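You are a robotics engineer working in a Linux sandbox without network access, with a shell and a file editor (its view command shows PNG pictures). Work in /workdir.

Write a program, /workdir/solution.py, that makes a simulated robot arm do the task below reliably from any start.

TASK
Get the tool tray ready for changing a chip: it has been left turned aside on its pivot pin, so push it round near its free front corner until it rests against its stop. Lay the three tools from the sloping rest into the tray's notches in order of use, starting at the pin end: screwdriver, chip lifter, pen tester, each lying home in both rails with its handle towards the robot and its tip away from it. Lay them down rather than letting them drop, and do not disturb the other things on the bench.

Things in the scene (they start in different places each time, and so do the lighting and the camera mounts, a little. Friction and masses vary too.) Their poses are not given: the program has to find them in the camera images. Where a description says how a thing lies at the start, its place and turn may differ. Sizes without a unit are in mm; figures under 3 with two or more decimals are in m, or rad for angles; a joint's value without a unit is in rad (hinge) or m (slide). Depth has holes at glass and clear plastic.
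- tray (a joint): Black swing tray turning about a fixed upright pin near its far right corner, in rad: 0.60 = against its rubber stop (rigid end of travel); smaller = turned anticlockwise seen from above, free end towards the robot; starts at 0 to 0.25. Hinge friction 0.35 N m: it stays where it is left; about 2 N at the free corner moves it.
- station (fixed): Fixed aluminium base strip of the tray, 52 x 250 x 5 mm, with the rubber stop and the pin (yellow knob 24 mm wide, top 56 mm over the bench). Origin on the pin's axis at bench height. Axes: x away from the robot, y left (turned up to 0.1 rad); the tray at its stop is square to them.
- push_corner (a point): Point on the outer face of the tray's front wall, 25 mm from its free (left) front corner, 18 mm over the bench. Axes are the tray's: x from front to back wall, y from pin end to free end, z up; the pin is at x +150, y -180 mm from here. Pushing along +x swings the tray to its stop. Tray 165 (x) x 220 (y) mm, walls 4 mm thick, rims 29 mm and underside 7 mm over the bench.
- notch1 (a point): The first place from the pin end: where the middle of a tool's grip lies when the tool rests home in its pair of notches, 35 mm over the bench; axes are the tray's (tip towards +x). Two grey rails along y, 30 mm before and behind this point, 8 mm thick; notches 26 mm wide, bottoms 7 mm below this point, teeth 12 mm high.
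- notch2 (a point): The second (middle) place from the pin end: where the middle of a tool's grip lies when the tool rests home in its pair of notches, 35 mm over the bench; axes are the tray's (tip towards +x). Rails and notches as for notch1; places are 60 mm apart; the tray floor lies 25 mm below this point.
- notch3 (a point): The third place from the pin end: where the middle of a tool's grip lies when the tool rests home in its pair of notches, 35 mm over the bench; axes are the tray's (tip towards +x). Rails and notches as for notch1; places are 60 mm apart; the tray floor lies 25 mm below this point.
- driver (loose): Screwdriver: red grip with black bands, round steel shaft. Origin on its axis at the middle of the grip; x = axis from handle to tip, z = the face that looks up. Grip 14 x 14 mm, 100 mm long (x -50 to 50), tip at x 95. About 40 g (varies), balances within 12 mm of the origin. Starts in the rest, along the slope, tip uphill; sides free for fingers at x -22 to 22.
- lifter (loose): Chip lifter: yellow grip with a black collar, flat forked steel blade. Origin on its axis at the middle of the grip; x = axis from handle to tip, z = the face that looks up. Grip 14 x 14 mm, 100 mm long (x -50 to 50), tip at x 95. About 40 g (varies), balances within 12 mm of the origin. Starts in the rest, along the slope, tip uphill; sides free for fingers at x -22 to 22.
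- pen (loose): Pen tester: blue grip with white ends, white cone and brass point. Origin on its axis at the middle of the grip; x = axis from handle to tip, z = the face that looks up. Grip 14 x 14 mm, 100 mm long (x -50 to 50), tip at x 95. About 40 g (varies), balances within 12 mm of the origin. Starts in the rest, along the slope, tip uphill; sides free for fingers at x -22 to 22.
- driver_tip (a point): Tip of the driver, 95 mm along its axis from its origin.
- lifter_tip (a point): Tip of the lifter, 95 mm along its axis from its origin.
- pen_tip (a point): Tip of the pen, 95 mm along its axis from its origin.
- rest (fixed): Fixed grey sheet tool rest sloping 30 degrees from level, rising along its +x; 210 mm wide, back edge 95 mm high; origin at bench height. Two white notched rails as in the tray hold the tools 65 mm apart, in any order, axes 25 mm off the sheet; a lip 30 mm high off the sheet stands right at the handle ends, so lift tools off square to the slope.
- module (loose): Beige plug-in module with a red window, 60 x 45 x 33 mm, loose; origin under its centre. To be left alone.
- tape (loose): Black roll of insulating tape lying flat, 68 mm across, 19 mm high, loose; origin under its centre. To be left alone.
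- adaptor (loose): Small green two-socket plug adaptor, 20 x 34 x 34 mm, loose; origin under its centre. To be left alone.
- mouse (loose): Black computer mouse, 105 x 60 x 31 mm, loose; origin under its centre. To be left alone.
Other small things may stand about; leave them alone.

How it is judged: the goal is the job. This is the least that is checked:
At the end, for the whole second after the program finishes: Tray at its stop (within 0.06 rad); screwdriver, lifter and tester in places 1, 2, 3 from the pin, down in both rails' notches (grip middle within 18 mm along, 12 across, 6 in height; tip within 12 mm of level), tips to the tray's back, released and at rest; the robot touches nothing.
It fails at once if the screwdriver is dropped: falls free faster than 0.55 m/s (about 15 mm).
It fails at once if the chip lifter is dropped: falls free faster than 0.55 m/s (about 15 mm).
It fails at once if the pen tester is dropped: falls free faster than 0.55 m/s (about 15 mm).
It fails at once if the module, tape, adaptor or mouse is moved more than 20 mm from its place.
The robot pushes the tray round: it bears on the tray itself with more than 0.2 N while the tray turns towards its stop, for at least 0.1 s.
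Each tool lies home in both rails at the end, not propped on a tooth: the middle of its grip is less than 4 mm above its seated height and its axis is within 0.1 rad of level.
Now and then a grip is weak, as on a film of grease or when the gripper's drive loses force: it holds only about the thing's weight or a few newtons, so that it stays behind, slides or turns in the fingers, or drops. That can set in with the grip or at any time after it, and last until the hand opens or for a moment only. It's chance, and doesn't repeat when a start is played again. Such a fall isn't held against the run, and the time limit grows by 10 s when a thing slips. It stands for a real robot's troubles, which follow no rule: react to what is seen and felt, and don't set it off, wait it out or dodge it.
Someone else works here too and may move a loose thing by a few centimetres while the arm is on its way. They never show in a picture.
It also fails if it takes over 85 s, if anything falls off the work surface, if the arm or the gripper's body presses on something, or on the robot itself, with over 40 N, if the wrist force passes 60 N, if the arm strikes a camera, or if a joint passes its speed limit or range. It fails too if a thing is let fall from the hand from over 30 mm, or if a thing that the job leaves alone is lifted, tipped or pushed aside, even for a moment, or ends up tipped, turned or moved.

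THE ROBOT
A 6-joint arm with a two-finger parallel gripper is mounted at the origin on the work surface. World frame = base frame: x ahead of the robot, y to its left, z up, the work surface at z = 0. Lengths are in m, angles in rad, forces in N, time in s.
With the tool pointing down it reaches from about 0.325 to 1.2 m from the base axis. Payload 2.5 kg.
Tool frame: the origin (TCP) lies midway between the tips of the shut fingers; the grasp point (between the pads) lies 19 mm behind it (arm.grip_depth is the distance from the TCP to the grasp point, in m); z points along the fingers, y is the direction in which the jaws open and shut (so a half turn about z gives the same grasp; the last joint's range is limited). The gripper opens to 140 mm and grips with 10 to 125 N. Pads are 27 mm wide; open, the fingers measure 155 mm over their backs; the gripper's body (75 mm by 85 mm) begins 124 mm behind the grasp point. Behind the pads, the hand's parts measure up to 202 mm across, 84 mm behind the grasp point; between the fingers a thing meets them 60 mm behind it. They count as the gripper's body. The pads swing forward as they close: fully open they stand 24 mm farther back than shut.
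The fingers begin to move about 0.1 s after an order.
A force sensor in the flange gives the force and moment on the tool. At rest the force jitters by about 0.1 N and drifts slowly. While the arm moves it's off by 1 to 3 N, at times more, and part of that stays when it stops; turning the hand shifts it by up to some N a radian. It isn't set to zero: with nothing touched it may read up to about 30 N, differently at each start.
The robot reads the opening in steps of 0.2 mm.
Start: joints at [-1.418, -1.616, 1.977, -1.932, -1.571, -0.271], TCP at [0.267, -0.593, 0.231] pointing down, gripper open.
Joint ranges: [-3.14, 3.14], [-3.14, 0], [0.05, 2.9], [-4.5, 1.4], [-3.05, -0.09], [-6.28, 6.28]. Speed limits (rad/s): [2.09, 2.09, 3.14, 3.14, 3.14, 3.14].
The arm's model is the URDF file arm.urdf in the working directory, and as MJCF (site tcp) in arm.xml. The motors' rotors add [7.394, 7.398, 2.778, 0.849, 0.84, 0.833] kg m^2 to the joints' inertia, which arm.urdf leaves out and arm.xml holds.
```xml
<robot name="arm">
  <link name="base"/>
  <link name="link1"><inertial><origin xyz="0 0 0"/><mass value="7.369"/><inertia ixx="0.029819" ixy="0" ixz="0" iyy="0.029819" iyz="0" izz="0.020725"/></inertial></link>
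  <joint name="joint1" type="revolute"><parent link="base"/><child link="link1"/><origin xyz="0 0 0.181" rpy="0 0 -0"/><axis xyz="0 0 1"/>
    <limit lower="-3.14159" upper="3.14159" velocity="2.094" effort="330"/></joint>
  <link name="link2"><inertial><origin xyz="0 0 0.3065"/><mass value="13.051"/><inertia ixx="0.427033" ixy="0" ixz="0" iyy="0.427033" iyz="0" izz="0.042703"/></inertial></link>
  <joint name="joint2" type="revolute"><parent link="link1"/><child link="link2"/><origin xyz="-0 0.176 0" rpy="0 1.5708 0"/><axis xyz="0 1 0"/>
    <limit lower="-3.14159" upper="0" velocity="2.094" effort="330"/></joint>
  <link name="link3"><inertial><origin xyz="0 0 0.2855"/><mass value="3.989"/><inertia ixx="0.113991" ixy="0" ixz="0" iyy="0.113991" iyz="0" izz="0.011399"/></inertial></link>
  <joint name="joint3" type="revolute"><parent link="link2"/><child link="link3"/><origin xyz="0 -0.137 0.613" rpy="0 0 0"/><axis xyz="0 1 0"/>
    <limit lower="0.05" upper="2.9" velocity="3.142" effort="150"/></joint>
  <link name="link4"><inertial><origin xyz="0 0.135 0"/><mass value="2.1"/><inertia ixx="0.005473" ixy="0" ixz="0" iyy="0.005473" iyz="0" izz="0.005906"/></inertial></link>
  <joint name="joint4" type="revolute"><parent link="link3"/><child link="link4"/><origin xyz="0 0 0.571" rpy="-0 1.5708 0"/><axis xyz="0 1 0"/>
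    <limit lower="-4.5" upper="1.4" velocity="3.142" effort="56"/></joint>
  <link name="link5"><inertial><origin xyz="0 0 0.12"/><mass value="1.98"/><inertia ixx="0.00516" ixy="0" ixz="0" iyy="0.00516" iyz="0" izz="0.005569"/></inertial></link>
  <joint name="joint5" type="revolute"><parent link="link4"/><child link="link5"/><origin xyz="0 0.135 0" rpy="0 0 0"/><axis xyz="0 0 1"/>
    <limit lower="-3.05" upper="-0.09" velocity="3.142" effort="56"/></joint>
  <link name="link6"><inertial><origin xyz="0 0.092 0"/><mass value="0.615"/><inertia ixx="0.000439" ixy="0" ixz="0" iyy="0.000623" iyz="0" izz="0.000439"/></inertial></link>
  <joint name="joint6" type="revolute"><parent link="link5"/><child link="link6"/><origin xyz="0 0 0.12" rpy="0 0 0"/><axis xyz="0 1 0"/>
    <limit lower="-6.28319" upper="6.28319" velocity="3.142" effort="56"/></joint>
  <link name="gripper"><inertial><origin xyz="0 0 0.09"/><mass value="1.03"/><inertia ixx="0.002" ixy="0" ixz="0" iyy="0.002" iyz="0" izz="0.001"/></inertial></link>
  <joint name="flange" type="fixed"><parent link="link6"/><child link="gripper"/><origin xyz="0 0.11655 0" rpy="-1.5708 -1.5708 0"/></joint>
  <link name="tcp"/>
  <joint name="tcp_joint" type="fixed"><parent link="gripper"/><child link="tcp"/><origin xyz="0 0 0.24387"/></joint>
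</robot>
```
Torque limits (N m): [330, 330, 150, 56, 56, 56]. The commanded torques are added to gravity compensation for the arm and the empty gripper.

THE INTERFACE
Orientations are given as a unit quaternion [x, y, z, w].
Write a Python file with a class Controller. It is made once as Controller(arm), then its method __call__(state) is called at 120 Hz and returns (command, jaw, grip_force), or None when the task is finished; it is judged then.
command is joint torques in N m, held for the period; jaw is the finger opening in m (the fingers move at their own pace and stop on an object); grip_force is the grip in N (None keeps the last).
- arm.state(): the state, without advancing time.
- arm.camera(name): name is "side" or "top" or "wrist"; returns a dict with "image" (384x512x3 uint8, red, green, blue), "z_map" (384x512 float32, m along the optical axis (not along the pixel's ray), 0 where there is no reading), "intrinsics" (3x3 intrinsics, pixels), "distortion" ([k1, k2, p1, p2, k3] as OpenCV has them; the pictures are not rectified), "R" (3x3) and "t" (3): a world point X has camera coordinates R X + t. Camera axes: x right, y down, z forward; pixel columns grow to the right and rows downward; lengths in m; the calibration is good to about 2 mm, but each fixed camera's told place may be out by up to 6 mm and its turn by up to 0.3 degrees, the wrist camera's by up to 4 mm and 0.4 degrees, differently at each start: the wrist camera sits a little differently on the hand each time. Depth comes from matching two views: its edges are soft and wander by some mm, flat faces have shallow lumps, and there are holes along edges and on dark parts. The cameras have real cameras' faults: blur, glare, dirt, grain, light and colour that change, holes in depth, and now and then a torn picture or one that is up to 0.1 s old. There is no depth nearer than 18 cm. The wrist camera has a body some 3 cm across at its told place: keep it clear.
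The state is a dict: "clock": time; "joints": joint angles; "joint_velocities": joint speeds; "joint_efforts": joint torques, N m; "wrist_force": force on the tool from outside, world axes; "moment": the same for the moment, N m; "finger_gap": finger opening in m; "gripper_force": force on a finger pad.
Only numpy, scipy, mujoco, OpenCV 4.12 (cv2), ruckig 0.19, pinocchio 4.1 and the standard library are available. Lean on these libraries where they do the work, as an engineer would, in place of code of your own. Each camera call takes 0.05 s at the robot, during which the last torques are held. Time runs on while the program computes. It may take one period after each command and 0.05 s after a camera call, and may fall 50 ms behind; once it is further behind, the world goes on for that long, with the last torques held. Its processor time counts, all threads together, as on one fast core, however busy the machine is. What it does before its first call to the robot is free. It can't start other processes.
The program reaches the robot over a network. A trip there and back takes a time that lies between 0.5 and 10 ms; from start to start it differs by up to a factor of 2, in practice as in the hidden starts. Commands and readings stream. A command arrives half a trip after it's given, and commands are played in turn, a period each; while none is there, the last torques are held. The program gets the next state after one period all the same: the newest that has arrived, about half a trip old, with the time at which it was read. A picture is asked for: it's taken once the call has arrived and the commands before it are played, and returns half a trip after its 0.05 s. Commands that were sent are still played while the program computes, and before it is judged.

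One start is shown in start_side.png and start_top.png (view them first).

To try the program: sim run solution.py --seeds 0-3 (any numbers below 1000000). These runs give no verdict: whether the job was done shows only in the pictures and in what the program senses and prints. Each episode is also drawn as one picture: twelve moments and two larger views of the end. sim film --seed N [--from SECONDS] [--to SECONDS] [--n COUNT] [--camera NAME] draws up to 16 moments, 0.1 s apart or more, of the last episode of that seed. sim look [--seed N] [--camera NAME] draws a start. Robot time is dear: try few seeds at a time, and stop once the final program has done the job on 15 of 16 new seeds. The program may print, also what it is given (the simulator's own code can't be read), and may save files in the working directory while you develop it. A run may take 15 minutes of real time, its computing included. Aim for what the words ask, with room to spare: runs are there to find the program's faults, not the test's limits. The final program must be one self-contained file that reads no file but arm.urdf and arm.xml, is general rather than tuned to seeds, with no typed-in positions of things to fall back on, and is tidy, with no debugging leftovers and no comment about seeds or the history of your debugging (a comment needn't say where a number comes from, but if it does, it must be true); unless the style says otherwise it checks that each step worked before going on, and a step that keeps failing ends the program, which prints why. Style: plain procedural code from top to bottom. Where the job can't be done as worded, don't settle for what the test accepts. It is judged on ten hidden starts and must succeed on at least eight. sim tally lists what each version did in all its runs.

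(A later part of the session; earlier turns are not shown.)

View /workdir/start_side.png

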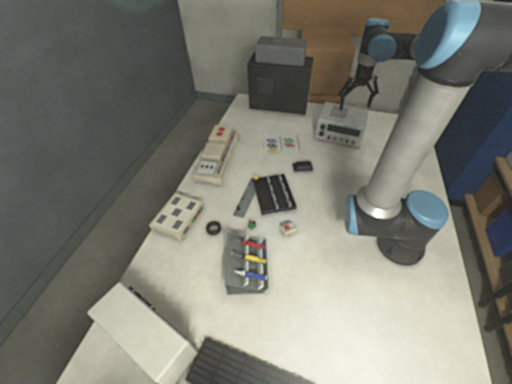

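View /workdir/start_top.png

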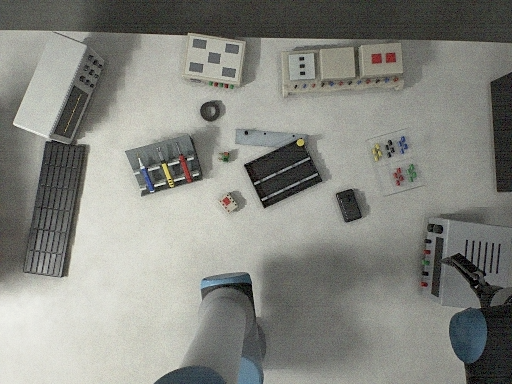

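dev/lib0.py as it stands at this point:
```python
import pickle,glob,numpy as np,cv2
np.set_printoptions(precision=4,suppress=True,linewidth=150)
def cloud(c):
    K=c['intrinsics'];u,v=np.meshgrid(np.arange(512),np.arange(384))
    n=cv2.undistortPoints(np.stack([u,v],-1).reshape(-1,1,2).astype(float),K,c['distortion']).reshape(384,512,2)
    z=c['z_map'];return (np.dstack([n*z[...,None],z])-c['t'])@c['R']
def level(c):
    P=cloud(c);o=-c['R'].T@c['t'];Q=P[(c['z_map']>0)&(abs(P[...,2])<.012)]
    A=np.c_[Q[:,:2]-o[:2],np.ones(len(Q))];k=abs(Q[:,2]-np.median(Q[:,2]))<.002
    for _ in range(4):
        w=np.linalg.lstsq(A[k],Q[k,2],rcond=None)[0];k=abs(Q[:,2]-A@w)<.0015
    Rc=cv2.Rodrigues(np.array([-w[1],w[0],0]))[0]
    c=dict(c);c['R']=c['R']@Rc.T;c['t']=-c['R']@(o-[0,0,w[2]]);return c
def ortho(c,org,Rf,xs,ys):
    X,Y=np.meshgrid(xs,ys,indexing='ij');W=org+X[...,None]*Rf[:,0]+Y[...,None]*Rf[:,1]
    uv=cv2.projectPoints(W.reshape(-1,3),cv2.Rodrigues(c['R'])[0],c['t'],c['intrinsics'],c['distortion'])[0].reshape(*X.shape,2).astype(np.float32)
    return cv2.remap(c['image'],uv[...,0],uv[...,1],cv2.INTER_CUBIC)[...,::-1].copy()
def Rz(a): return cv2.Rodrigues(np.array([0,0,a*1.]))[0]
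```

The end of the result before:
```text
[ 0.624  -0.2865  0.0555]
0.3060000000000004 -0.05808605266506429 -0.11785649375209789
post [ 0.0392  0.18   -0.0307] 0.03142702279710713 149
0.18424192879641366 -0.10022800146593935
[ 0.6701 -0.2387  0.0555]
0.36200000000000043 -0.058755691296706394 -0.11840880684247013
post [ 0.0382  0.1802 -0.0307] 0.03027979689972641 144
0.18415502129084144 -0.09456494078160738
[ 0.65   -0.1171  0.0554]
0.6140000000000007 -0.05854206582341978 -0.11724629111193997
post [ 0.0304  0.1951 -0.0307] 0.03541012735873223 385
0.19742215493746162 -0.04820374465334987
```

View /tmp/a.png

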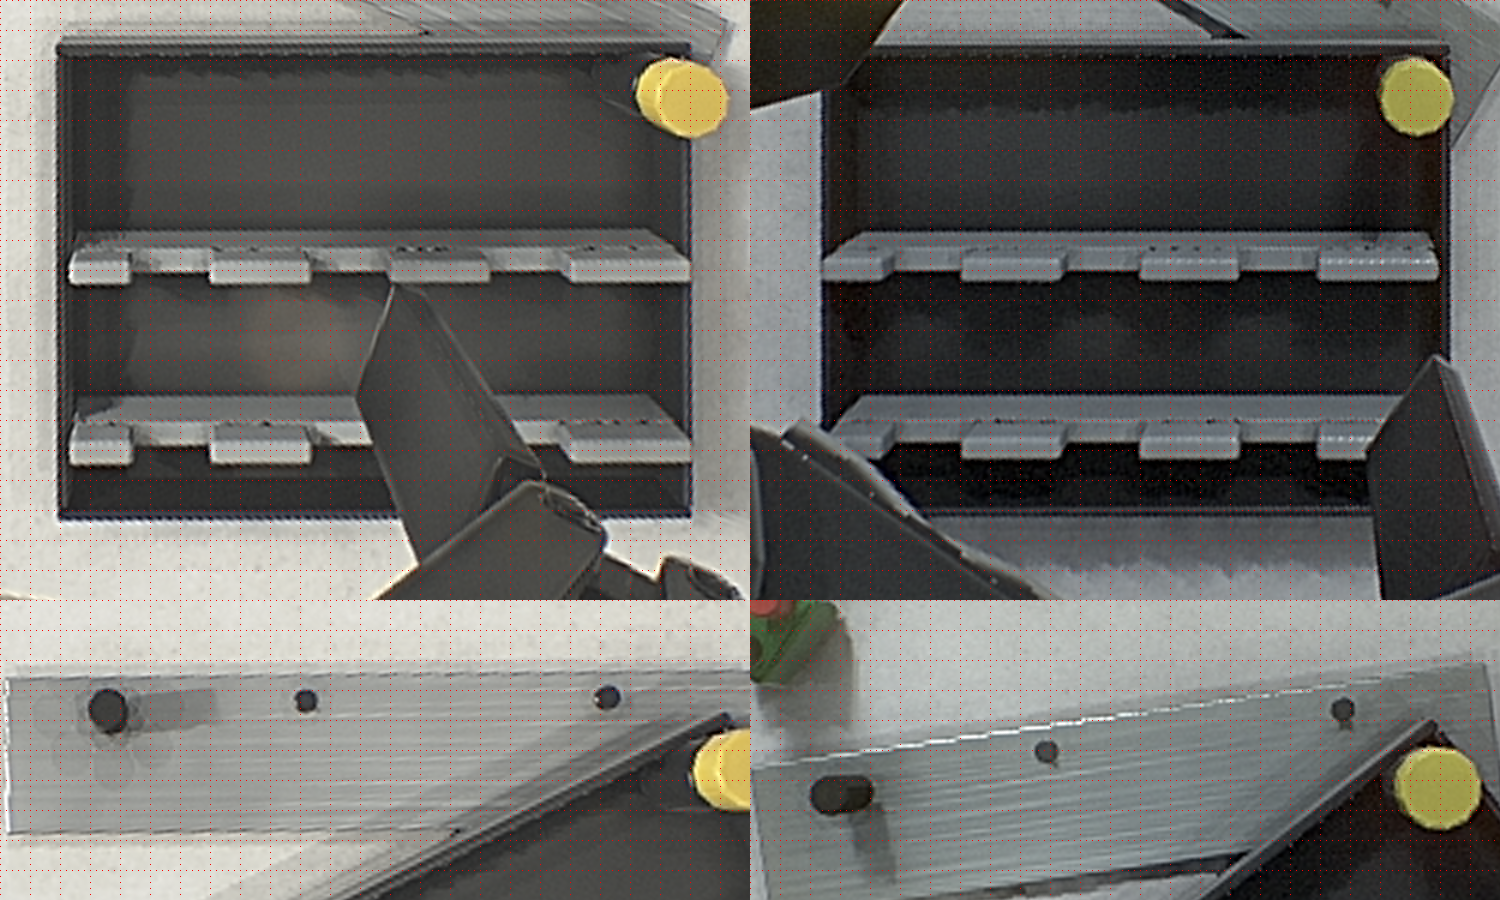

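```bash
cd /workdir; cat > /tmp/p.py <<'E'
import sys;sys.path.insert(0,'dev')
from lib0 import *
from scipy.optimize import least_squares
import time
def boxes(nx,ny):
    b=[(-150,-146,-15,205,29),(11,15,-15,205,29),(-150,15,-15,-11,29),(-150,15,201,205,29)]
    for x in (nx-30,nx+30):
        b.append((x-4,x+4,-11,201,28))
        for y0,y1 in ((-11,ny-13),(ny+13,ny+47),(ny+73,ny+107),(ny+133,201)): b.append((x-4,x+4,y0,y1,40))
    b=np.array(b)/1000;return np.c_[b[:,0],b[:,2],0*b[:,0]],b[:,[1,3,4]]
def sdf(L,lo,hi):
    d=np.maximum(lo-L[:,None],L[:,None]-hi);return (np.linalg.norm(np.maximum(d,0),axis=2)+np.minimum(d.max(2),0)).min(1)
out=[]
for f,a0 in zip(sorted(glob.glob('data/col*')),(.306,.362,.614)):
    pics,log=pickle.load(open(f,'rb'))
    for i in (3,4,5):
        c=level(pics[i]);P=cloud(c);im=c['image'].astype(int)
        y=(np.minimum(im[...,0],im[...,1])-im[...,2]>45)&(abs(P[...,2]-.056)<.003)&(P[...,1]<.05)
        pin=P[y].mean(0);pin[2]=0
        y=(abs(P[...,2]-.056)<.004)&(np.hypot(*(P-pin)[...,:2].T).T<.04);pin2=P[y].mean(0)
        Q=P[(c['z_map']>0)&(P[...,2]>.018)&(P[...,2]<.045)];L=(Q-pin)@Rz(a0);Q=Q[(abs(L[:,0]+.0675)<.095)&(abs(L[:,1]-.095)<.12)&(np.hypot(L[:,0],L[:,1])>.022)]
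        r=least_squares(lambda x:sdf((Q-[x[0],x[1],0])@Rz(x[2]),*boxes(x[3]*1000,x[4]*1000)),[pin[0],pin[1],a0,-.088,.043],loss='cauchy',f_scale=.002)
        print(len(Q),pin,(pin2-pin)[:2]*1000,((np.r_[r.x[:2],0]-pin)@Rz(a0))[:2]*1000,r.x[2:],np.median(abs(r.fun)))
    c=level(pics[7]);P=cloud(c);h=cv2.cvtColor(c['image'],cv2.COLOR_RGB2HSV)
    for name,m in (('r',(h[...,0]<8)|(h[...,0]>170)),('y',abs(h[...,0]-27.)<8),('b',abs(h[...,0]-112.)<12)):
        m=m&(h[...,1]>90)&(h[...,2]>40)&(c['z_map']>0)&(P[...,2]>.035)&(P[...,2]<.1)&(abs(P[...,1]-.28)<.2)&(P[...,0]<.7)
        Q=P[m]
        if len(Q)<400: continue
        k=np.ones(len(Q),bool)
        for _ in range(4):
            mu=Q[k].mean(0);d=np.linalg.svd(Q[k]-mu,full_matrices=False)[2][0];k=np.linalg.norm(np.cross(Q-mu,d),axis=1)<.012
        d*=np.sign(d[2]);s=np.cross([0,0,1],d);s/=np.linalg.norm(s);n=np.cross(d,s)
        top=np.percentile((Q[k]-mu)@n,60);print(name,mu,d,top,np.median(h[m],0))
        o=ortho(c,mu+n*(top-.003),np.c_[d,s,n],np.arange(.11,-.07,-1/4000),np.arange(.02,-.02,-1/4000))
        for x in range(0,o.shape[0],40): o[x,::6]=(0,255,0)
        out.append(o)
cv2.imwrite('/tmp/a.png',np.hstack(out))
E
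python3 /tmp/p.py
```

View /tmp/a.png

```text
5124 [ 0.6238 -0.2868  0.    ] [0.0577 0.1255] [-1.2102 -1.8413] [ 0.3032 -0.0897  0.0434] 0.0008880958020874982
5086 [ 0.6242 -0.2869  0.    ] [-0.176   0.0623] [-1.3239 -1.9245] [ 0.3034 -0.09    0.044 ] 0.0008794906565047032
6152 [ 0.624  -0.2865  0.    ] [0.1743 0.2052] [-1.3596 -2.7898] [ 0.3043 -0.0897  0.0454] 0.000715451288818645
y [0.4902 0.2787 0.0725] [0.855  0.1135 0.5061] 0.000886404301949173 [ 29. 110. 254.]
5914 [ 0.6705 -0.2388  0.    ] [-0.0141 -0.0442] [-1.6274 -1.7397] [ 0.3651 -0.0897  0.0449] 0.0007608083792954093
5903 [ 0.6698 -0.2382  0.    ] [0.0573 0.0847] [-1.185  -2.6227] [ 0.3656 -0.0898  0.0451] 0.0007875071135780565
8435 [ 0.6701 -0.2387  0.    ] [0.0825 0.0432] [-1.0762 -2.0791] [ 0.3637 -0.09    0.0442] 0.0007252169961126376
r [0.5771 0.2404 0.0854] [0.8772 0.028  0.4793] 0.0010127373829892992 [  1. 151. 154.]
y [0.567 0.177 0.079] [0.8758 0.0128 0.4825] 0.001370920524430263 [ 23. 144. 201.]
b [0.548  0.3044 0.0685] [ 0.8725 -0.0024  0.4885] 0.0011978964277833204 [113. 139. 153.]
5118 [ 0.6501 -0.1177  0.    ] [-0.0387 -0.072 ] [ 0.0293 -0.2907] [ 0.6162 -0.0899  0.0449] 0.0008875408234197465
5220 [ 0.6506 -0.1171  0.    ] [-0.0402 -0.082 ] [-0.5393 -0.7187] [ 0.6165 -0.0902  0.0455] 0.0009015597429844324
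7444 [ 0.65   -0.1171  0.    ] [0.0792 0.042 ] [-0.4979 -1.1077] [ 0.6157 -0.0897  0.0456] 0.0007659092319205968
r [0.5107 0.2818 0.0722] [0.8577 0.1087 0.5025] 0.0009173792343545595 [  1. 158.  74.]
```

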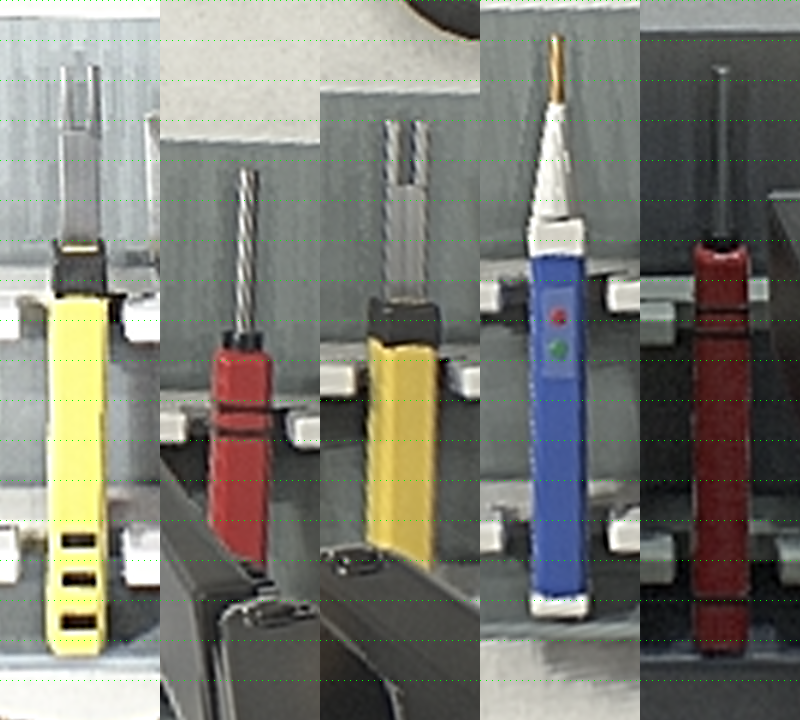

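```bash
cd /workdir; cat > solution.py <<'E'
"""Swing the tool tray to its stop, then lay the three tools into its notches.

The job is one generator, job(), at the end of the file; each `yield` is one
control period. A pose is a pair (position, rotation matrix). Units: m, rad, N, s.
"""
from itertools import product
from types import SimpleNamespace

import cv2
import mujoco
import numpy as np
import ruckig
from scipy.optimize import least_squares

# Arm control
DT = 1 / 120
KP, KD, KI = 256.0, 28.0, 900.0            # per unit of inertia
LOOP_DELAY = 0.012
JOINT_DAMPING = np.array([5.0, 4.5, 1.7, 0.56, 0.56, 0.56])
TURN_RADIUS = 0.30                         # a turn of 1 rad is timed like this much travel
FAST, GENTLE, CREEP = 0.55, 0.10, 0.02     # speeds
UP = np.array([0.0, 0.0, 1.0])

# Hand
OPEN, RELEASE_GAP = 0.14, 0.032
GRIP_FORCE, PIVOT_FORCE = 30.0, 10.0
PAD_HALF_WIDTH, PAD_THICKNESS = 0.0135, 0.0075
TRAVEL_HEIGHT = 0.15
VIEW_HEIGHT, VIEW_AHEAD = 0.18, 0.085      # keeps a thing in the picture, clear of the fingers
HOVER = 0.06

# Tray, in its own axes with the origin on the pin at bench height
TRAY_MIDDLE = np.array([-0.0675, 0.095, 0.0])
TRAY_SIZE = np.array([0.165, 0.220])
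FRONT_WALL_X, BACK_WALL_X = -0.150, 0.015
NOTCHES = [np.array([-0.090, y, 0.035]) for y in (0.045, 0.105, 0.165)]
KNOB_HEIGHT = 0.056
STOP_RADIUS, STOP_DISTANCE = 0.006, 0.184  # the rubber post, and how far it is from the pin
TRAY_BOXES = np.array(                     # x from, x to, y from, y to, top
    [(-150, -146, -15, 205, 29), (11, 15, -15, 205, 29),
     (-150, 15, -15, -11, 29), (-150, 15, 201, 205, 29)]
    + [(x - 4, x + 4, *rest) for x in (-120, -60)
       for rest in ((-11, 201, 28), (-11, 32, 40), (58, 92, 40), (118, 152, 40), (178, 201, 40))]
) / 1000

# Tools in order of use: OpenCV hue with its tolerance, and the coloured span along the axis
TOOLS = {"screwdriver": (0, 10, -0.050, 0.050),
         "chip lifter": (27, 10, -0.050, 0.040),
         "pen tester": (112, 13, -0.045, 0.040)}
GRIP_HALF = 0.007
REST_SLOPE = np.radians(30)
MAX_TRIES = 5


class Failure(Exception):
    """A step that can't be completed; the message says why."""


# ---------------------------------------------------------------- geometry

def rotation(vector):
    return cv2.Rodrigues(np.asarray(vector, float))[0]


def rotation_vector(matrix):
    return cv2.Rodrigues(matrix)[0].ravel()


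def unit(vector):
    return vector / np.linalg.norm(vector)


def heading(axes):
    return np.arctan2(axes[1, 0], axes[0, 0])


def axes_along(direction):
    """Axes with x along the direction, y level and z upwards."""
    side = unit(np.cross(UP, direction))
    return np.column_stack([direction, side, np.cross(direction, side)])


def facing(axes):
    """The hand's axes when it points down onto the given ones, camera on their +x side."""
    return axes * [1, -1, -1]


def local(points, pose):
    return (points - pose[0]) @ pose[1]


def world(points, pose):
    return pose[0] + np.asarray(points) @ pose[1].T


# ---------------------------------------------------------------- motion

def hand_pose(bot, joints):
    bot.data.qpos[:] = joints
    mujoco.mj_kinematics(bot.model, bot.data)
    return bot.data.site_xpos[0].copy(), bot.data.site_xmat[0].reshape(3, 3).copy()


def solve_joints(bot, pose, joints):
    jacobian = np.zeros((6, 6))
    for _ in range(6):
        position, axes = hand_pose(bot, joints)
        error = np.r_[pose[0] - position, rotation_vector(pose[1] @ axes.T)]
        if np.abs(error[:3]).max() < 1e-8 and np.abs(error[3:]).max() < 1e-5:
            break
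        mujoco.mj_comPos(bot.model, bot.data)
        mujoco.mj_jacSite(bot.model, bot.data, jacobian[:3], jacobian[3:], 0)
        joints = joints + np.linalg.solve(jacobian, error)
    return joints


def command(bot, speed, acceleration):
    """Torques from inverse dynamics, gravity left out, with the hand's orders."""
    bot.data.qpos[:] = bot.state["joints"]
    bot.data.qvel[:] = speed
    bot.data.qacc[:] = acceleration + KI * bot.integral
    mujoco.mj_inverse(bot.model, bot.data)
    return bot.data.qfrc_inverse + JOINT_DAMPING * speed, bot.jaw, bot.grip


def servo(bot, target):
    """One period of following a stream of joint targets."""
    speed = (target - bot.target) / DT
    acceleration = (speed - bot.speed) / DT
    bot.target, bot.speed = target, speed
    error = target - speed * LOOP_DELAY - bot.state["joints"]
    bot.integral = np.clip(bot.integral + error * DT, -0.002, 0.002)
    feedback = KP * error + KD * (speed - bot.state["joint_velocities"])
    return command(bot, speed, acceleration + feedback)


def wait(bot, seconds):
    for _ in range(round(seconds / DT)):
        yield servo(bot, bot.target)


def follow(bot, path, length, speed, until=None):
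    """Run along path(0..1). Brakes and returns True as soon as until() holds."""
    length = max(length, 1e-4)
    planner, now, step = ruckig.Ruckig(1, DT), ruckig.InputParameter(1), ruckig.OutputParameter(1)
    now.current_position, now.target_position = [0.0], [length]
    now.max_velocity, now.max_acceleration, now.max_jerk = [speed], [1.5], [12.0]
    stopped, result = False, ruckig.Result.Working
    while result == ruckig.Result.Working:
        if not stopped and until and until():
            stopped = True
            now.control_interface = ruckig.ControlInterface.Velocity
            now.max_jerk = [40.0]
        result = planner.update(now, step)
        step.pass_to_input(now)
        yield servo(bot, solve_joints(bot, path(step.new_position[0] / length), bot.target))
    return stopped


def move(bot, position, axes=None, speed=FAST, until=None):
    """Straight move of the TCP. The hand turns the way that keeps its heading within a half turn of ahead."""
    start, start_axes = hand_pose(bot, bot.target)
    axes = start_axes if axes is None else axes
    if not 0.33 < np.hypot(*position[:2]) < 1.1:
        raise Failure(f"the point {position.round(3)} is out of reach")
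    swing = heading(axes) - heading(start_axes)
    tilt = rotation_vector(rotation(-swing * UP) @ axes @ start_axes.T)

    def path(share):
        return (start + share * (position - start),
                rotation(share * swing * UP) @ rotation(share * tilt) @ start_axes)

    length = max(np.linalg.norm(position - start), TURN_RADIUS * np.hypot(swing, np.linalg.norm(tilt)))
    return (yield from follow(bot, path, length, speed, until))


def travel(bot, position, axes, until=None):
    """Go to a pose by way of a height that clears everything in the work area."""
    here = hand_pose(bot, bot.target)[0]
    if np.linalg.norm((position - here)[:2]) < 0.03:
        return (yield from move(bot, position, axes, until=until))
    legs = []
    if here[2] < TRAVEL_HEIGHT - 0.02:
        legs.append((np.r_[here[:2], TRAVEL_HEIGHT], None))
    if position[2] < TRAVEL_HEIGHT - 0.02:
        legs.append((np.r_[position[:2], TRAVEL_HEIGHT], axes))
    for leg in legs + [(position, axes)]:
        if (yield from move(bot, *leg, until=until)):
            return True
    return False


def touch(bot, newtons, direction=None):
    """A test that holds once the wrist force has changed by so much (along a direction, if given)."""
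    before = bot.force

    def felt():
        change = bot.force - before
        return (np.linalg.norm(change) if direction is None else change @ direction) > newtons

    return felt


def set_jaw(bot, gap):
    """Order the fingers and wait until they have come to rest."""
    bot.jaw = gap
    yield from wait(bot, 0.2)
    for _ in range(25):
        before = bot.state["finger_gap"]
        yield from wait(bot, 0.08)
        if abs(bot.state["finger_gap"] - before) < 0.0003:
            return


def hand_empty(bot):
    return bot.state["finger_gap"] < 0.009


# ---------------------------------------------------------------- pictures

def pixel_rays(shot):
    rows, columns = shot["z_map"].shape
    pixels = np.dstack(np.meshgrid(np.arange(columns), np.arange(rows))).astype(np.float32)
    rays = cv2.undistortPoints(pixels.reshape(-1, 1, 2), shot["intrinsics"], shot["distortion"])
    return np.dstack([rays.reshape(rows, columns, 2), np.ones((rows, columns), np.float32)])


def make_view(bot, name, shot, hand):
    """A picture with a world point for each pixel; `scene` leaves out holes and the fingers."""
    if name not in bot.rays:
        bot.rays[name] = pixel_rays(shot)
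    axes, eye = shot["R"].T, -shot["R"].T @ shot["t"]
    if name == "wrist":
        axes = rotation(hand[1] @ bot.camera_turn) @ axes
        eye = eye + hand[1] @ bot.camera_shift
    rays = cv2.transform(bot.rays[name], axes)
    points = rays * shot["z_map"][..., None] + eye.astype(np.float32)
    valid = shot["z_map"] > 0
    scene = valid & (shot["z_map"] > 0.245)
    return SimpleNamespace(image=shot["image"], rays=rays, points=points, valid=valid, scene=scene,
                           eye=eye, hand=hand)


def take_view(bot, name):
    yield from wait(bot, 0.1)
    hand = hand_pose(bot, bot.state["joints"])
    yield command(bot, np.zeros(6), np.zeros(6))     # free of feedback noise, as it will be held
    bot.view = make_view(bot, name, bot.arm.camera(name), hand)
    return bot.view


def measure(bot, find, name="wrist", tolerance=0.003):
    """The pose that find(view) gives, once two pictures agree on it; None if they never do."""
    yield from wait(bot, 0.15)
    seen, misses = [], 0
    while len(seen) < 4 and misses < 2 + len(seen):
        pose = find((yield from take_view(bot, name)))
        if pose is None:
            misses += 1
            continue
        for other in seen:
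            turn = rotation_vector(other[1] @ pose[1].T)
            if np.linalg.norm(other[0] - pose[0]) < tolerance and np.linalg.norm(turn) < 20 * tolerance:
                return (pose[0] + other[0]) / 2, rotation(turn / 2) @ pose[1]
        seen.append(pose)
    return None


def look_at(bot, point, yaw=0.0, height=VIEW_HEIGHT):
    """Bring the wrist camera over a point on the bench."""
    axes = rotation(yaw * UP)
    position = np.r_[point[:2], height] - VIEW_AHEAD * axes[:, 0]
    position[:2] *= max(1.0, 0.36 / np.hypot(*position[:2]))
    yield from travel(bot, position, facing(axes))


def level_camera(bot, view):
    """Correct the wrist camera's tilt and height so that the bench comes out at z = 0."""
    points = view.points[::3, ::3][view.scene[::3, ::3]].astype(float)
    points = points[np.abs(points[:, 2]) < 0.012]
    design = np.c_[points[:, :2] - view.eye[:2], np.ones(len(points))]
    on_bench = np.abs(points[:, 2] - np.median(points[:, 2])) < 0.002
    for _ in range(4):
        plane = np.linalg.lstsq(design[on_bench], points[on_bench, 2], rcond=None)[0]
        on_bench = np.abs(points[:, 2] - design @ plane) < 0.0015
    bot.camera_turn = bot.camera_turn + np.array([-plane[1], plane[0], 0]) @ view.hand[1]
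    bot.camera_shift = bot.camera_shift - plane[2] * UP @ view.hand[1]


# ---------------------------------------------------------------- finding things

def match_from_above(view, values, template, yaws):
    """Best place and heading, within reach, for template(x, y) in a plan of per-pixel values."""
    cell, corner, shape = 0.006, np.array([0.2, -0.8]), (140, 267)
    index = np.rint((view.points[view.valid][:, :2] - corner) / cell).astype(int)
    inside = ((index >= 0) & (index < shape)).all(axis=1)
    flat = np.ravel_multi_index(index[inside].T, shape)
    sums = np.bincount(flat, values[view.valid][inside], np.prod(shape)).reshape(shape)
    counts = np.bincount(flat, None, np.prod(shape)).reshape(shape).astype(float)
    plan = np.float32(cv2.blur(sums, (3, 3)) / np.maximum(cv2.blur(counts, (3, 3)), 1e-3))
    half = 28
    x, y = np.mgrid[-half:half + 1, -half:half + 1] * cell
    best = []
    for yaw in yaws:
        cos, sin = np.cos(yaw), np.sin(yaw)
        expected, weight = template(cos * x + sin * y, cos * y - sin * x)
        misfit = cv2.matchTemplate(plan, np.float32(expected), cv2.TM_SQDIFF, mask=np.float32(weight))
        least, _, (column, row), _ = cv2.minMaxLoc(misfit)
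        best.append((least / weight.sum(), yaw, row, column))
    _, yaw, row, column = min(best)
    return np.r_[corner + (np.array([row, column]) + half) * cell, 0.0], rotation(yaw * UP)


def spot_tray(view):
    """Rough pose of the tray's middle: a dark rectangle of its size on the light bench."""
    grey = cv2.cvtColor(view.image, cv2.COLOR_RGB2GRAY).astype(np.float32)
    bench = np.float32(view.valid & (np.abs(view.points[..., 2]) < 0.012))
    light = cv2.blur(grey * bench, (121, 121)) / np.maximum(cv2.blur(bench, (121, 121)), 1e-3)
    dark = np.clip(2.5 - 3.3 * grey / np.maximum(light, 1), 0, 1) * (view.points[..., 2] < 0.06)

    def template(x, y):
        outside = np.maximum(np.abs(x) - TRAY_SIZE[0] / 2, np.abs(y) - TRAY_SIZE[1] / 2)
        return outside < 0, outside < 0.025

    return match_from_above(view, dark, template, np.arange(-0.15, 0.8, 0.075))


def spot_rest(view):
    """Rough pose of the rest's middle: a ramp of its size standing free on the bench."""
    def template(x, y):
        outside = np.maximum(np.abs(x) - 0.07, np.abs(y) - 0.105)
        return (outside < 0) * (0.062 + x * np.tan(REST_SLOPE)), outside < 0.025

    return match_from_above(view, np.clip(view.points[..., 2], 0, 0.2), template, np.arange(-0.6, 0.61, 0.1))


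def tray_distance(points):
    """Signed distance from points, in the tray's axes, to its walls and rails."""
    x, y, z = points.T[:, :, None]
    gaps = np.array([np.maximum(TRAY_BOXES[:, 0] - x, x - TRAY_BOXES[:, 1]),
                     np.maximum(TRAY_BOXES[:, 2] - y, y - TRAY_BOXES[:, 3]), z - TRAY_BOXES[:, 4]])
    return (np.linalg.norm(np.maximum(gaps, 0), axis=0) + np.minimum(gaps.max(axis=0), 0)).min(axis=1)


def find_tray(view, guess):
    """Pose of the tray: its knob gives a start, a fit of its walls and rails the rest."""
    points = view.points[view.scene]
    points = points[points[:, 2] > 0.018].astype(float)
    knob = points[(np.abs(points[:, 2] - KNOB_HEIGHT) < 0.005)
                  & (np.linalg.norm(points[:, :2] - guess[0][:2], axis=1) < 0.05)]
    pin = np.median(knob[:, :2], axis=0) if len(knob) > 50 else guess[0][:2]
    near = np.abs(local(points, (np.r_[pin, 0], guess[1])) - TRAY_MIDDLE)[:, :2] < TRAY_SIZE / 2 + 0.015
    points = points[near.all(axis=1) & (points[:, 2] < 0.045)]
    if len(points) < 1500:
        return None
    points = points[np.linspace(0, len(points) - 1, 900).astype(int)]

    def misfit(fit, every=1):
        return tray_distance(local(points[::every], (np.r_[fit[:2], 0], rotation(fit[2] * UP))))

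    yaw = min(heading(guess[1]) + np.arange(-0.3, 0.31, 0.02),
              key=lambda yaw: np.minimum(np.abs(misfit(np.r_[pin, yaw], 4)), 0.008).mean())
    fit = least_squares(misfit, np.r_[pin, yaw], loss="cauchy", f_scale=0.002, xtol=1e-4, max_nfev=15)
    if np.median(np.abs(fit.fun)) > 0.002:
        return None
    return np.r_[fit.x[:2], 0.0], rotation(fit.x[2] * UP)


def find_station(view, pin):
    """Pose that the tray has when its back wall meets the rubber post."""
    points = view.points[view.scene]
    points = points[(points[:, 2] > 0.022) & (points[:, 2] < 0.036)] - pin
    bearing = np.arctan2(points[:, 1], points[:, 0])
    yaws = bearing - np.arccos((BACK_WALL_X + STOP_RADIUS) / STOP_DISTANCE)
    post = (np.abs(np.hypot(points[:, 0], points[:, 1]) - STOP_DISTANCE) < 0.01) & (np.abs(yaws) < 0.17)
    return (pin, rotation(np.median(yaws[post]) * UP)) if post.sum() > 20 else None


def colour_mask(view, tool):
    """Pixels of the tool's colour, with the light's tint taken out."""
    sample = view.image[::4, ::4][view.scene[::4, ::4] & (np.abs(view.points[::4, ::4, 2]) < 0.004)]
    white = np.median(sample, axis=0) + 1.0 if len(sample) > 100 else np.ones(3)
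    balanced = cv2.transform(cv2.blur(view.image, (2, 2)) if False else view.image, np.diag(white.mean() / white))
    hue, saturation, value = cv2.split(cv2.cvtColor(balanced, cv2.COLOR_RGB2HSV))
    wanted, tolerance = TOOLS[tool][:2]
    off_hue = np.abs((hue.astype(np.int16) - wanted + 90) % 180 - 90)
    mask = (off_hue <= tolerance) & (saturation > 65) & (saturation * value.astype(np.int32) > 18 * 255)
    return cv2.morphologyEx(np.uint8(mask), cv2.MORPH_OPEN, np.ones((3, 3), np.uint8))


def fit_grip(view, patch):
    """Middle, axes and length of the square bar that the pixels of a patch show."""
    core = (cv2.erode(np.uint8(patch), np.ones((3, 3), np.uint8)) > 0) & view.valid
    points = view.points[core].astype(float)
    if len(points) < 60:
        return None
    keep = np.linalg.norm(points - np.median(points, axis=0), axis=1) < 0.08
    for limit in (0.015, 0.010, 0.010):
        if keep.sum() < 40:
            return None
        middle = points[keep].mean(axis=0)
        axes = axes_along(np.linalg.svd(points[keep] - middle, full_matrices=False)[2][0])
        keep = np.linalg.norm(local(points, (middle, axes))[:, 1:], axis=1) < limit
    # Depth gives the top face; the outline, cast on the plane of the axis, gives the rest.
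    x, _, z = local(points[keep], (middle, axes)).T
    upper = z > np.percentile(z, 30)
    for _ in range(3):
        slope, top = np.polyfit(x[upper], z[upper], 1)
        upper = z - slope * x > np.percentile(z - slope * x, 30)
    middle = middle + (top - GRIP_HALF) * axes[:, 2]
    axes = axes_along(unit(axes @ [1, 0, slope]))
    rays = view.rays[patch]
    outline = local(view.eye + rays * ((middle - view.eye) @ axes[:, 2] / (rays @ axes[:, 2]))[:, None],
                    (middle, axes))
    x, y, _ = outline[np.abs(outline[:, 1]) < 0.016].T
    if len(x) < 0.8 * len(outline):
        return None
    skew, across = np.polyfit(x, y, 1)
    low, high = np.percentile(x, [0.5, 99.5])
    along = (low + high) / 2
    return (world([along, across + skew * along, 0], (middle, axes)),
            axes_along(unit(axes @ [1, skew, 0])), high - low)


def find_tool(view, tool):
    """Pose of a tool that lies in full view, in the rest or anywhere else."""
    low, high = TOOLS[tool][2:]
    mask = colour_mask(view, tool)
    count, labels, stats, _ = cv2.connectedComponentsWithStats(cv2.dilate(mask, np.ones((7, 7), np.uint8)))
    for label in np.argsort(-stats[1:count, cv2.CC_STAT_AREA])[:5] + 1:
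        grip = fit_grip(view, (labels == label) & (mask > 0))
        if grip is None or abs(grip[2] - (high - low)) > 0.010 or grip[0][2] > 0.13:
            continue
        middle, axes, _ = grip
        # The tip is at the end where something carries on along the axis.
        x, y, z = local(view.points[view.scene], (middle, axes)).T
        steps = np.unique(np.rint(x[(np.abs(y) < 0.005) & (z > -0.004) & (z < 0.008)] / 0.003)) * 0.003
        beyond = steps[(np.abs(steps) > (high - low) / 2 + 0.008) & (np.abs(steps) < 0.095)]
        vote = np.sign(beyond).sum() + 4 * axes[2, 0]
        if abs(vote) >= 2:
            axes = axes_along(np.sign(vote) * axes[:, 0])
            return middle - (low + high) / 2 * axes[:, 0], axes
    return None


def find_held_tool(view, tool):
    """Pose, in the hand's axes, of the tool between the fingers."""
    return None


# ---------------------------------------------------------------- the tray

def see_tray(bot, guess):
    for height in (VIEW_HEIGHT, VIEW_HEIGHT + 0.05):
        tray = yield from measure(bot, lambda view: find_tray(view, guess))
        if tray is not None:
            return tray
        yield from look_at(bot, world(TRAY_MIDDLE, guess), heading(hand_pose(bot, bot.target)[1]), height + 0.03)
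    raise Failure("can't make out the tray")


def calibrate_on_tray(bot, rough):
    """See the tray with the hand turned two ways: the disagreement is the camera's offset."""
    guess = (world(-TRAY_MIDDLE, rough), rough[1])
    middles, hands = [], []
    for yaw in (-np.pi / 2, 0.0):
        yield from look_at(bot, rough[0], yaw)
        if not middles:
            for _ in range(2):
                level_camera(bot, (yield from take_view(bot, "wrist")))
        guess = yield from see_tray(bot, guess)
        middles.append(world(TRAY_MIDDLE, guess))
        hands.append(bot.view.hand[1])
    shift = np.r_[np.linalg.solve((hands[0] - hands[1])[:2, :2], (middles[1] - middles[0])[:2]), 0]
    if np.linalg.norm(shift) > 0.010:
        raise Failure("two views of the tray disagree by more than the camera's mount can explain")
    bot.camera_shift = bot.camera_shift + shift
    return guess[0] + hands[1] @ shift * [1, 1, 0], guess[1]


def push_tray(bot, tray, station):
    """With shut fingers behind the front wall, follow the arc about the pin until the stop is felt."""
    pin, start_yaw, stop_yaw = tray[0], heading(tray[1]), heading(station[1])
    things = local(bot.view.points[bot.view.scene], tray)
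    things = things[(things[:, 2] > 0.008) & (things[:, 0] < FRONT_WALL_X - 0.006)]
    standoff, contact_x = 0.010, FRONT_WALL_X - PAD_HALF_WIDTH

    def clearance(y):
        gaps = np.abs(things[:, :2] - [contact_x - standoff, y]) - [PAD_HALF_WIDTH, PAD_THICKNESS]
        return gaps.max(axis=1).min(initial=1.0) if len(things) else 1.0

    contact_y = max((0.180, 0.170, 0.190, 0.155), key=lambda y: min(clearance(y), 0.008) - abs(y - 0.180) / 10)

    def fingers(yaw, back=0.0, height=0.015):
        axes = rotation(yaw * UP)
        return world([contact_x - back, contact_y, height], (pin, axes)), facing(axes)

    def swing(first, last, speed, until):
        return follow(bot, lambda share: fingers(first + share * (last - first)),
                      abs(last - first) * np.hypot(contact_x, contact_y), speed, until)

    bot.jaw = 0.0
    yield from move(bot, *fingers(start_yaw, standoff, 0.07))
    yield from set_jaw(bot, 0.0)
    blocked = yield from move(bot, *fingers(start_yaw, standoff), GENTLE, touch(bot, 6))
    if not blocked:
        jammed = touch(bot, 15)
        near_yaw = min(start_yaw, stop_yaw + 0.035)
        yield from move(bot, *fingers(start_yaw), 0.03, jammed)
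        if not (yield from swing(start_yaw, near_yaw, 0.07, jammed)):
            yield from wait(bot, 0.1)
            yield from swing(near_yaw, stop_yaw - 0.05, CREEP, touch(bot, 7))
    position, axes = hand_pose(bot, bot.target)
    if not blocked:
        position = position - standoff * axes[:, 0]
        yield from move(bot, position, speed=GENTLE)
    yield from move(bot, np.r_[position[:2], 0.07])
    return rotation(heading(axes) * UP) if not blocked else tray[1]


def at_stop(tray, station):
    return heading(tray[1]) - heading(station[1]) < 0.025


def close_tray(bot, tray, station):
    """Push until a fresh look shows the tray at its stop. The camera must be over the tray."""
    for _ in range(MAX_TRIES):
        if at_stop(tray, station):
            return tray
        tray = tray[0], (yield from push_tray(bot, tray, station))
        bot.jaw = OPEN
        yield from look_at(bot, world(TRAY_MIDDLE, tray))
        tray = yield from see_tray(bot, tray)
    raise Failure("the tray won't go to its stop")


# ---------------------------------------------------------------- the tools

def search_tool(bot, tool, places):
    """Look over one place after another, from low and then from higher up, until the tool shows."""
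    for (height, yaw), place in product(((VIEW_HEIGHT, 0.0), (0.30, -0.8)), places):
        bot.jaw = OPEN
        yield from look_at(bot, place, yaw, height)
        yield from set_jaw(bot, OPEN)
        pose = yield from measure(bot, lambda view: find_tool(view, tool), tolerance=0.005)
        if pose is not None:
            return pose
    raise Failure(f"can't find the {tool}")


def plan_grasp(view, pose):
    """The grasp nearest the grip's middle that leaves the fingers clear: TCP in the tool's axes, and opening."""
    points = local(view.points[view.scene], pose)
    points = points[(np.abs(points[:, :2]) < [0.05, 0.045]).all(axis=1) & (points[:, 2] > -0.02)]
    x, y, z = points[np.abs(points[:, 1]) > GRIP_HALF + 0.004].T
    options = []
    for along, across, depth, gap in product((0, -0.005, 0.005, -0.01, 0.01, -0.016, 0.016), (0, -0.004, 0.004),
                                             (0.014, 0.009, 0.004), (0.040, 0.032, 0.025)):
        tcp = np.array([along, across, -depth])
        lowest = world(tcp, pose)[2] - PAD_HALF_WIDTH * abs(pose[1][2, 0])
        slack = gap / 2 - GRIP_HALF - abs(across)
        if slack < 0.003:
            continue
        in_the_way = ((np.abs(x - along) < PAD_HALF_WIDTH + 0.003) & (z > -depth - 0.003)
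                      & (np.abs(y - across) < gap / 2 + PAD_THICKNESS + 0.002)).sum()
        cost = in_the_way / 5 + 300 * (abs(along) + abs(across) - depth - slack) + 1e4 * max(0, 0.002 - lowest)
        options.append((cost, tcp, gap))
    return min(options, key=lambda option: option[0])[1:]


def pick_tool(bot, tool, pose):
    """Take a last look from just above, grip the tool and lift it square to how it lies.

    Returns the tool's expected pose in the hand's axes, or None if the hand stays empty."""
    bot.jaw, bot.grip = 0.06, GRIP_FORCE
    for _ in range(3):
        yield from travel(bot, world([0, 0, HOVER], pose), facing(pose[1]))
        before, pose = pose, (yield from measure(bot, lambda view: find_tool(view, tool)))
        if pose is None:
            return None
        if np.linalg.norm(pose[0] - before[0]) < 0.012 and pose[1][:, 0] @ before[1][:, 0] > 0.98:
            break
    tcp, bot.jaw = plan_grasp(bot.view, pose)
    yield from move(bot, world([*tcp[:2], 0.03], pose), facing(pose[1]))
    yield from set_jaw(bot, bot.jaw)
    blocked = yield from move(bot, world(tcp, pose), speed=0.06, until=touch(bot, 6))
    if not blocked:
        yield from set_jaw(bot, 0.0)
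    gripped = not blocked and abs(bot.state["finger_gap"] - 2 * GRIP_HALF) < 0.004
    if not blocked and not gripped:
        yield from set_jaw(bot, max(RELEASE_GAP, bot.state["finger_gap"] + 0.01))
    yield from move(bot, world(tcp + [0, 0, 0.08], pose), speed=0.2)
    if not gripped or hand_empty(bot):
        return None
    return np.array([-tcp[0], 0.0, tcp[2]]), facing(np.eye(3))


def lay_tool(bot, tool, held, notch):
    """Carry the tool to its place, lower it until the rails bear it, and let go."""
    def hand_for(height):
        axes = notch[1] @ held[1].T
        return notch[0] + height * UP - axes @ held[0], axes

    def lost():
        return hand_empty(bot)

    if (yield from travel(bot, *hand_for(TRAVEL_HEIGHT - 0.02), lost)):
        return
    yield from measure(bot, lambda view: find_held_tool(view, tool))
    yield from move(bot, *hand_for(0.025), until=lost)
    yield from measure(bot, lambda view: find_held_tool(view, tool))
    yield from move(bot, *hand_for(-0.005), CREEP, touch(bot, 3, UP))
    print("contact", hand_pose(bot, bot.state["joints"])[0] - hand_for(0)[0])
    yield from set_jaw(bot, RELEASE_GAP)
    yield from move(bot, hand_for(HOVER + 0.014)[0], speed=0.2)
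    yield from set_jaw(bot, 0.06)
    pose = yield from measure(bot, lambda view: find_tool(view, tool))
    print(tool, pose and (local(pose[0], notch), pose[1][:, 0] @ notch[1]))


def job(bot):
    rough_tray = yield from measure(bot, spot_tray, "top", 0.02)
    rest = yield from measure(bot, spot_rest, "top", 0.02)
    if rough_tray is None or rest is None:
        raise Failure("can't find the tray and the rest from above")
    yield from move(bot, hand_pose(bot, bot.target)[0] + 0.04 * UP)
    tray = yield from calibrate_on_tray(bot, rough_tray)
    station = yield from measure(bot, lambda view: find_station(view, tray[0]), tolerance=0.001)
    if station is None:
        raise Failure("can't find the tray's stop")
    print(rough_tray[0], world(TRAY_MIDDLE, tray), heading(tray[1]), heading(station[1]), bot.camera_shift, bot.camera_turn)
    tray = yield from close_tray(bot, tray, station)
    print(tray[0], heading(tray[1]), bot.state["clock"])
    for tool, notch in zip(TOOLS, NOTCHES):
        pose = yield from search_tool(bot, tool, [rest[0]])
        held = yield from pick_tool(bot, tool, pose)
        print(tool, pose[0], pose[1][:, 0], held and held[0], bot.state["finger_gap"], bot.state["clock"])
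        if held:
            yield from lay_tool(bot, tool, held, (world(notch, tray), tray[1]))
    bot.jaw = OPEN
    yield from look_at(bot, world(TRAY_MIDDLE, tray))
    tray = yield from see_tray(bot, tray)


class Controller:
    def __init__(self, arm):
        model = mujoco.MjModel.from_xml_path("arm.xml")
        model.opt.gravity[:] = 0
        model.opt.disableflags |= mujoco.mjtDisableBit.mjDSBL_CONSTRAINT
        cv2.setNumThreads(1)
        self.bot = SimpleNamespace(
            arm=arm, model=model, data=mujoco.MjData(model), state=None, force=None,
            target=None, speed=np.zeros(6), integral=np.zeros(6), jaw=OPEN, grip=GRIP_FORCE,
            rays={}, view=None, camera_turn=np.zeros(3), camera_shift=np.zeros(3))
        self.steps = job(self.bot)

    def __call__(self, state):
        bot = self.bot
        if bot.state is None:
            bot.target, bot.force = np.array(state["joints"]), np.array(state["wrist_force"])
        bot.state = state
        bot.force = bot.force + 0.4 * (state["wrist_force"] - bot.force)
        try:
            return next(self.steps, None)
        except Failure as reason:
            print("Stopped:", reason)
            return None
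E
sed -i 's/cv2.blur(view.image, (2, 2)) if False else view.image/view.image/' solution.py
cat > dev/off.py <<'E'
import sys,pickle,glob,time,numpy as np,cv2
sys.path.insert(0,'/workdir')
import solution as S
from solution import *
np.set_printoptions(precision=4,suppress=True,linewidth=170)
E
cat > /tmp/p.py <<'E'
import sys;sys.path.insert(0,'dev')
from off import *
def T(f,*a):
    t=time.process_time();r=f(*a);print('  ',f.__name__,'%.0fms'%((time.process_time()-t)*1000),end=' ');return r
for f in sorted(glob.glob('data/col*')):
    pics,log=pickle.load(open(f,'rb'));bot=Controller(None).bot
    V=lambda i:make_view(bot,pics[i]['name'],pics[i],hand_pose(bot,pics[i]['st']['joints']))
    for i in (0,1):
        v=T(V,i);r=T(spot_tray,v);print(r[0],heading(r[1]));q=T(spot_rest,v);print(q[0],heading(q[1]))
    level_camera(bot,V(3));level_camera(bot,V(4));print(bot.camera_turn,bot.camera_shift)
    for i in (3,4,5):
        t=T(find_tray,V(i),(world(-TRAY_MIDDLE,r),r[1]));s=find_station(V(i),t[0]);print(t[0],world(TRAY_MIDDLE,t),heading(t[1]),s and heading(s[1]))
    for i in (7,8,9):
        for tool in TOOLS:
            p=T(find_tool,V(i),tool);print(i,tool,p and (p[0],p[1][:,0],T(plan_grasp,V(i),p)))
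E
python3 /tmp/p.py
```

```text
   <lambda> 26ms    spot_tray 253ms [ 0.536 -0.218  0.   ] 0.2999999999999999
   spot_rest 247ms [0.542 0.232 0.   ] 0.09999999999999985
   <lambda> 3ms    spot_tray 244ms [ 0.536 -0.218  0.   ] 0.2999999999999999
   spot_rest 241ms [0.542 0.232 0.   ] 0.09999999999999985
[-0.0047  0.0001 -0.    ] [-0.     -0.      0.0012]
   find_tray 37ms [ 0.6235 -0.2891  0.    ] [ 0.5307 -0.2186  0.    ] 0.30326341675690494 -0.10138704951988087
   find_tray 36ms [ 0.6235 -0.2893  0.    ] [ 0.5307 -0.2188  0.    ] 0.30334204841236495 -0.09971933105519992
   find_tray 38ms [ 0.6236 -0.2895  0.    ] [ 0.5308 -0.2191  0.    ] 0.303706103734193 -0.09850930354625465
   find_tool 14ms 7 screwdriver None
   find_tool 61ms    plan_grasp 50ms 7 chip lifter (array([0.4882, 0.2774, 0.0628]), array([0.8563, 0.1201, 0.5024]), (array([ 0.   ,  0.   , -0.014]), 0.032))
   find_tool 32ms 7 pen tester None
   find_tool 64ms 8 screwdriver None
   find_tool 65ms    plan_grasp 64ms 8 chip lifter (array([0.4883, 0.2774, 0.0628]), array([0.8566, 0.1161, 0.5028]), (array([ 0.   ,  0.   , -0.014]), 0.04))
   find_tool 33ms 8 pen tester None
   find_tool 49ms 9 screwdriver None
   find_tool 47ms 9 chip lifter None
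   find_tool 32ms 9 pen tester None
   <lambda> 23ms    spot_tray 246ms [ 0.578 -0.182  0.   ] 0.2999999999999999
   spot_rest 245ms [0.602 0.244 0.   ] 0.0
   <lambda> 3ms    spot_tray 247ms [ 0.578 -0.182  0.   ] 0.2999999999999999
   spot_rest 248ms [0.602 0.244 0.   ] 0.0
[ 0.0038 -0.0013 -0.    ] [-0.     -0.     -0.0014]
   find_tray 33ms [ 0.6696 -0.2409  0.    ] [ 0.5727 -0.1761  0.    ] 0.36318442468303 -0.09595113157341295
   find_tray 34ms [ 0.6697 -0.2412  0.    ] [ 0.5728 -0.1764  0.    ] 0.36386298561623975 -0.093837917837696
   find_tray 31ms [ 0.67   -0.2413  0.    ] [ 0.5731 -0.1764  0.    ] 0.36331597341263827 -0.09107759144122474
   find_tool 15ms 7 screwdriver None
   find_tool 10ms 7 chip lifter None
   find_tool 69ms    plan_grasp 64ms 7 pen tester (array([0.5542, 0.3055, 0.0642]), array([0.8669, 0.0064, 0.4984]), (array([ 0.   ,  0.   , -0.014]), 0.04))
   find_tool 77ms 8 screwdriver None
   find_tool 33ms 8 chip lifter None
   find_tool 64ms    plan_grasp 51ms 8 pen tester (array([0.5542, 0.3055, 0.0642]), array([0.8678, 0.0058, 0.4969]), (array([ 0.   ,  0.   , -0.014]), 0.032))
   find_tool 48ms 9 screwdriver None
   find_tool 65ms    plan_grasp 50ms 9 chip lifter (array([0.552 , 0.1751, 0.0638]), array([0.8572, 0.0225, 0.5145]), (array([ 0.   ,  0.   , -0.009]), 0.04))
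   find_tool 66ms    plan_grasp 64ms 9 pen tester (array([0.55  , 0.3051, 0.0637]), array([0.8675, 0.0136, 0.4972]), (array([ 0.   ,  0.   , -0.009]), 0.04))
   <lambda> 23ms    spot_tray 249ms [ 0.536 -0.074  0.   ] 0.6
   spot_rest 295ms [0.536 0.364 0.   ] 0.09999999999999985
   <lambda> 4ms    spot_tray 245ms [ 0.536 -0.074  0.   ] 0.6
   spot_rest 284ms [0.536 0.364 0.   ] 0.09999999999999985
[-0.0006  0.0006  0.    ] [-0.     -0.      0.0028]
   find_tray 58ms [ 0.6502 -0.118   0.    ] [ 0.5403 -0.0794  0.    ] 0.6150186723547937 0.08425664686150025
   find_tray 61ms [ 0.6503 -0.1178  0.    ] [ 0.5403 -0.0793  0.    ] 0.6164459707162931 0.08509158222250479
   find_tray 53ms [ 0.6503 -0.1183  0.    ] [ 0.5404 -0.0796  0.    ] 0.6146326468745813 0.08386624355692861
   find_tool 51ms    plan_grasp 115ms 7 screwdriver (array([0.5118, 0.2809, 0.0647]), array([0.8582, 0.11  , 0.5014]), (array([ 0.   ,  0.   , -0.009]), 0.04))
   find_tool 64ms 7 chip lifter None
   find_tool 49ms 7 pen tester None
   find_tool 111ms    plan_grasp 98ms 8 screwdriver (array([0.5118, 0.281 , 0.0647]), array([0.8608, 0.1066, 0.4977]), (array([ 0.   ,  0.   , -0.014]), 0.025))
   find_tool 81ms 8 chip lifter None
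   find_tool 62ms 8 pen tester None
   find_tool 120ms    plan_grasp 111ms 9 screwdriver (array([0.5096, 0.2806, 0.0644]), array([0.8639, 0.1121, 0.4909]), (array([ 0.   ,  0.   , -0.004]), 0.04))
   find_tool 68ms 9 chip lifter None
   find_tool 34ms 9 pen tester None
```

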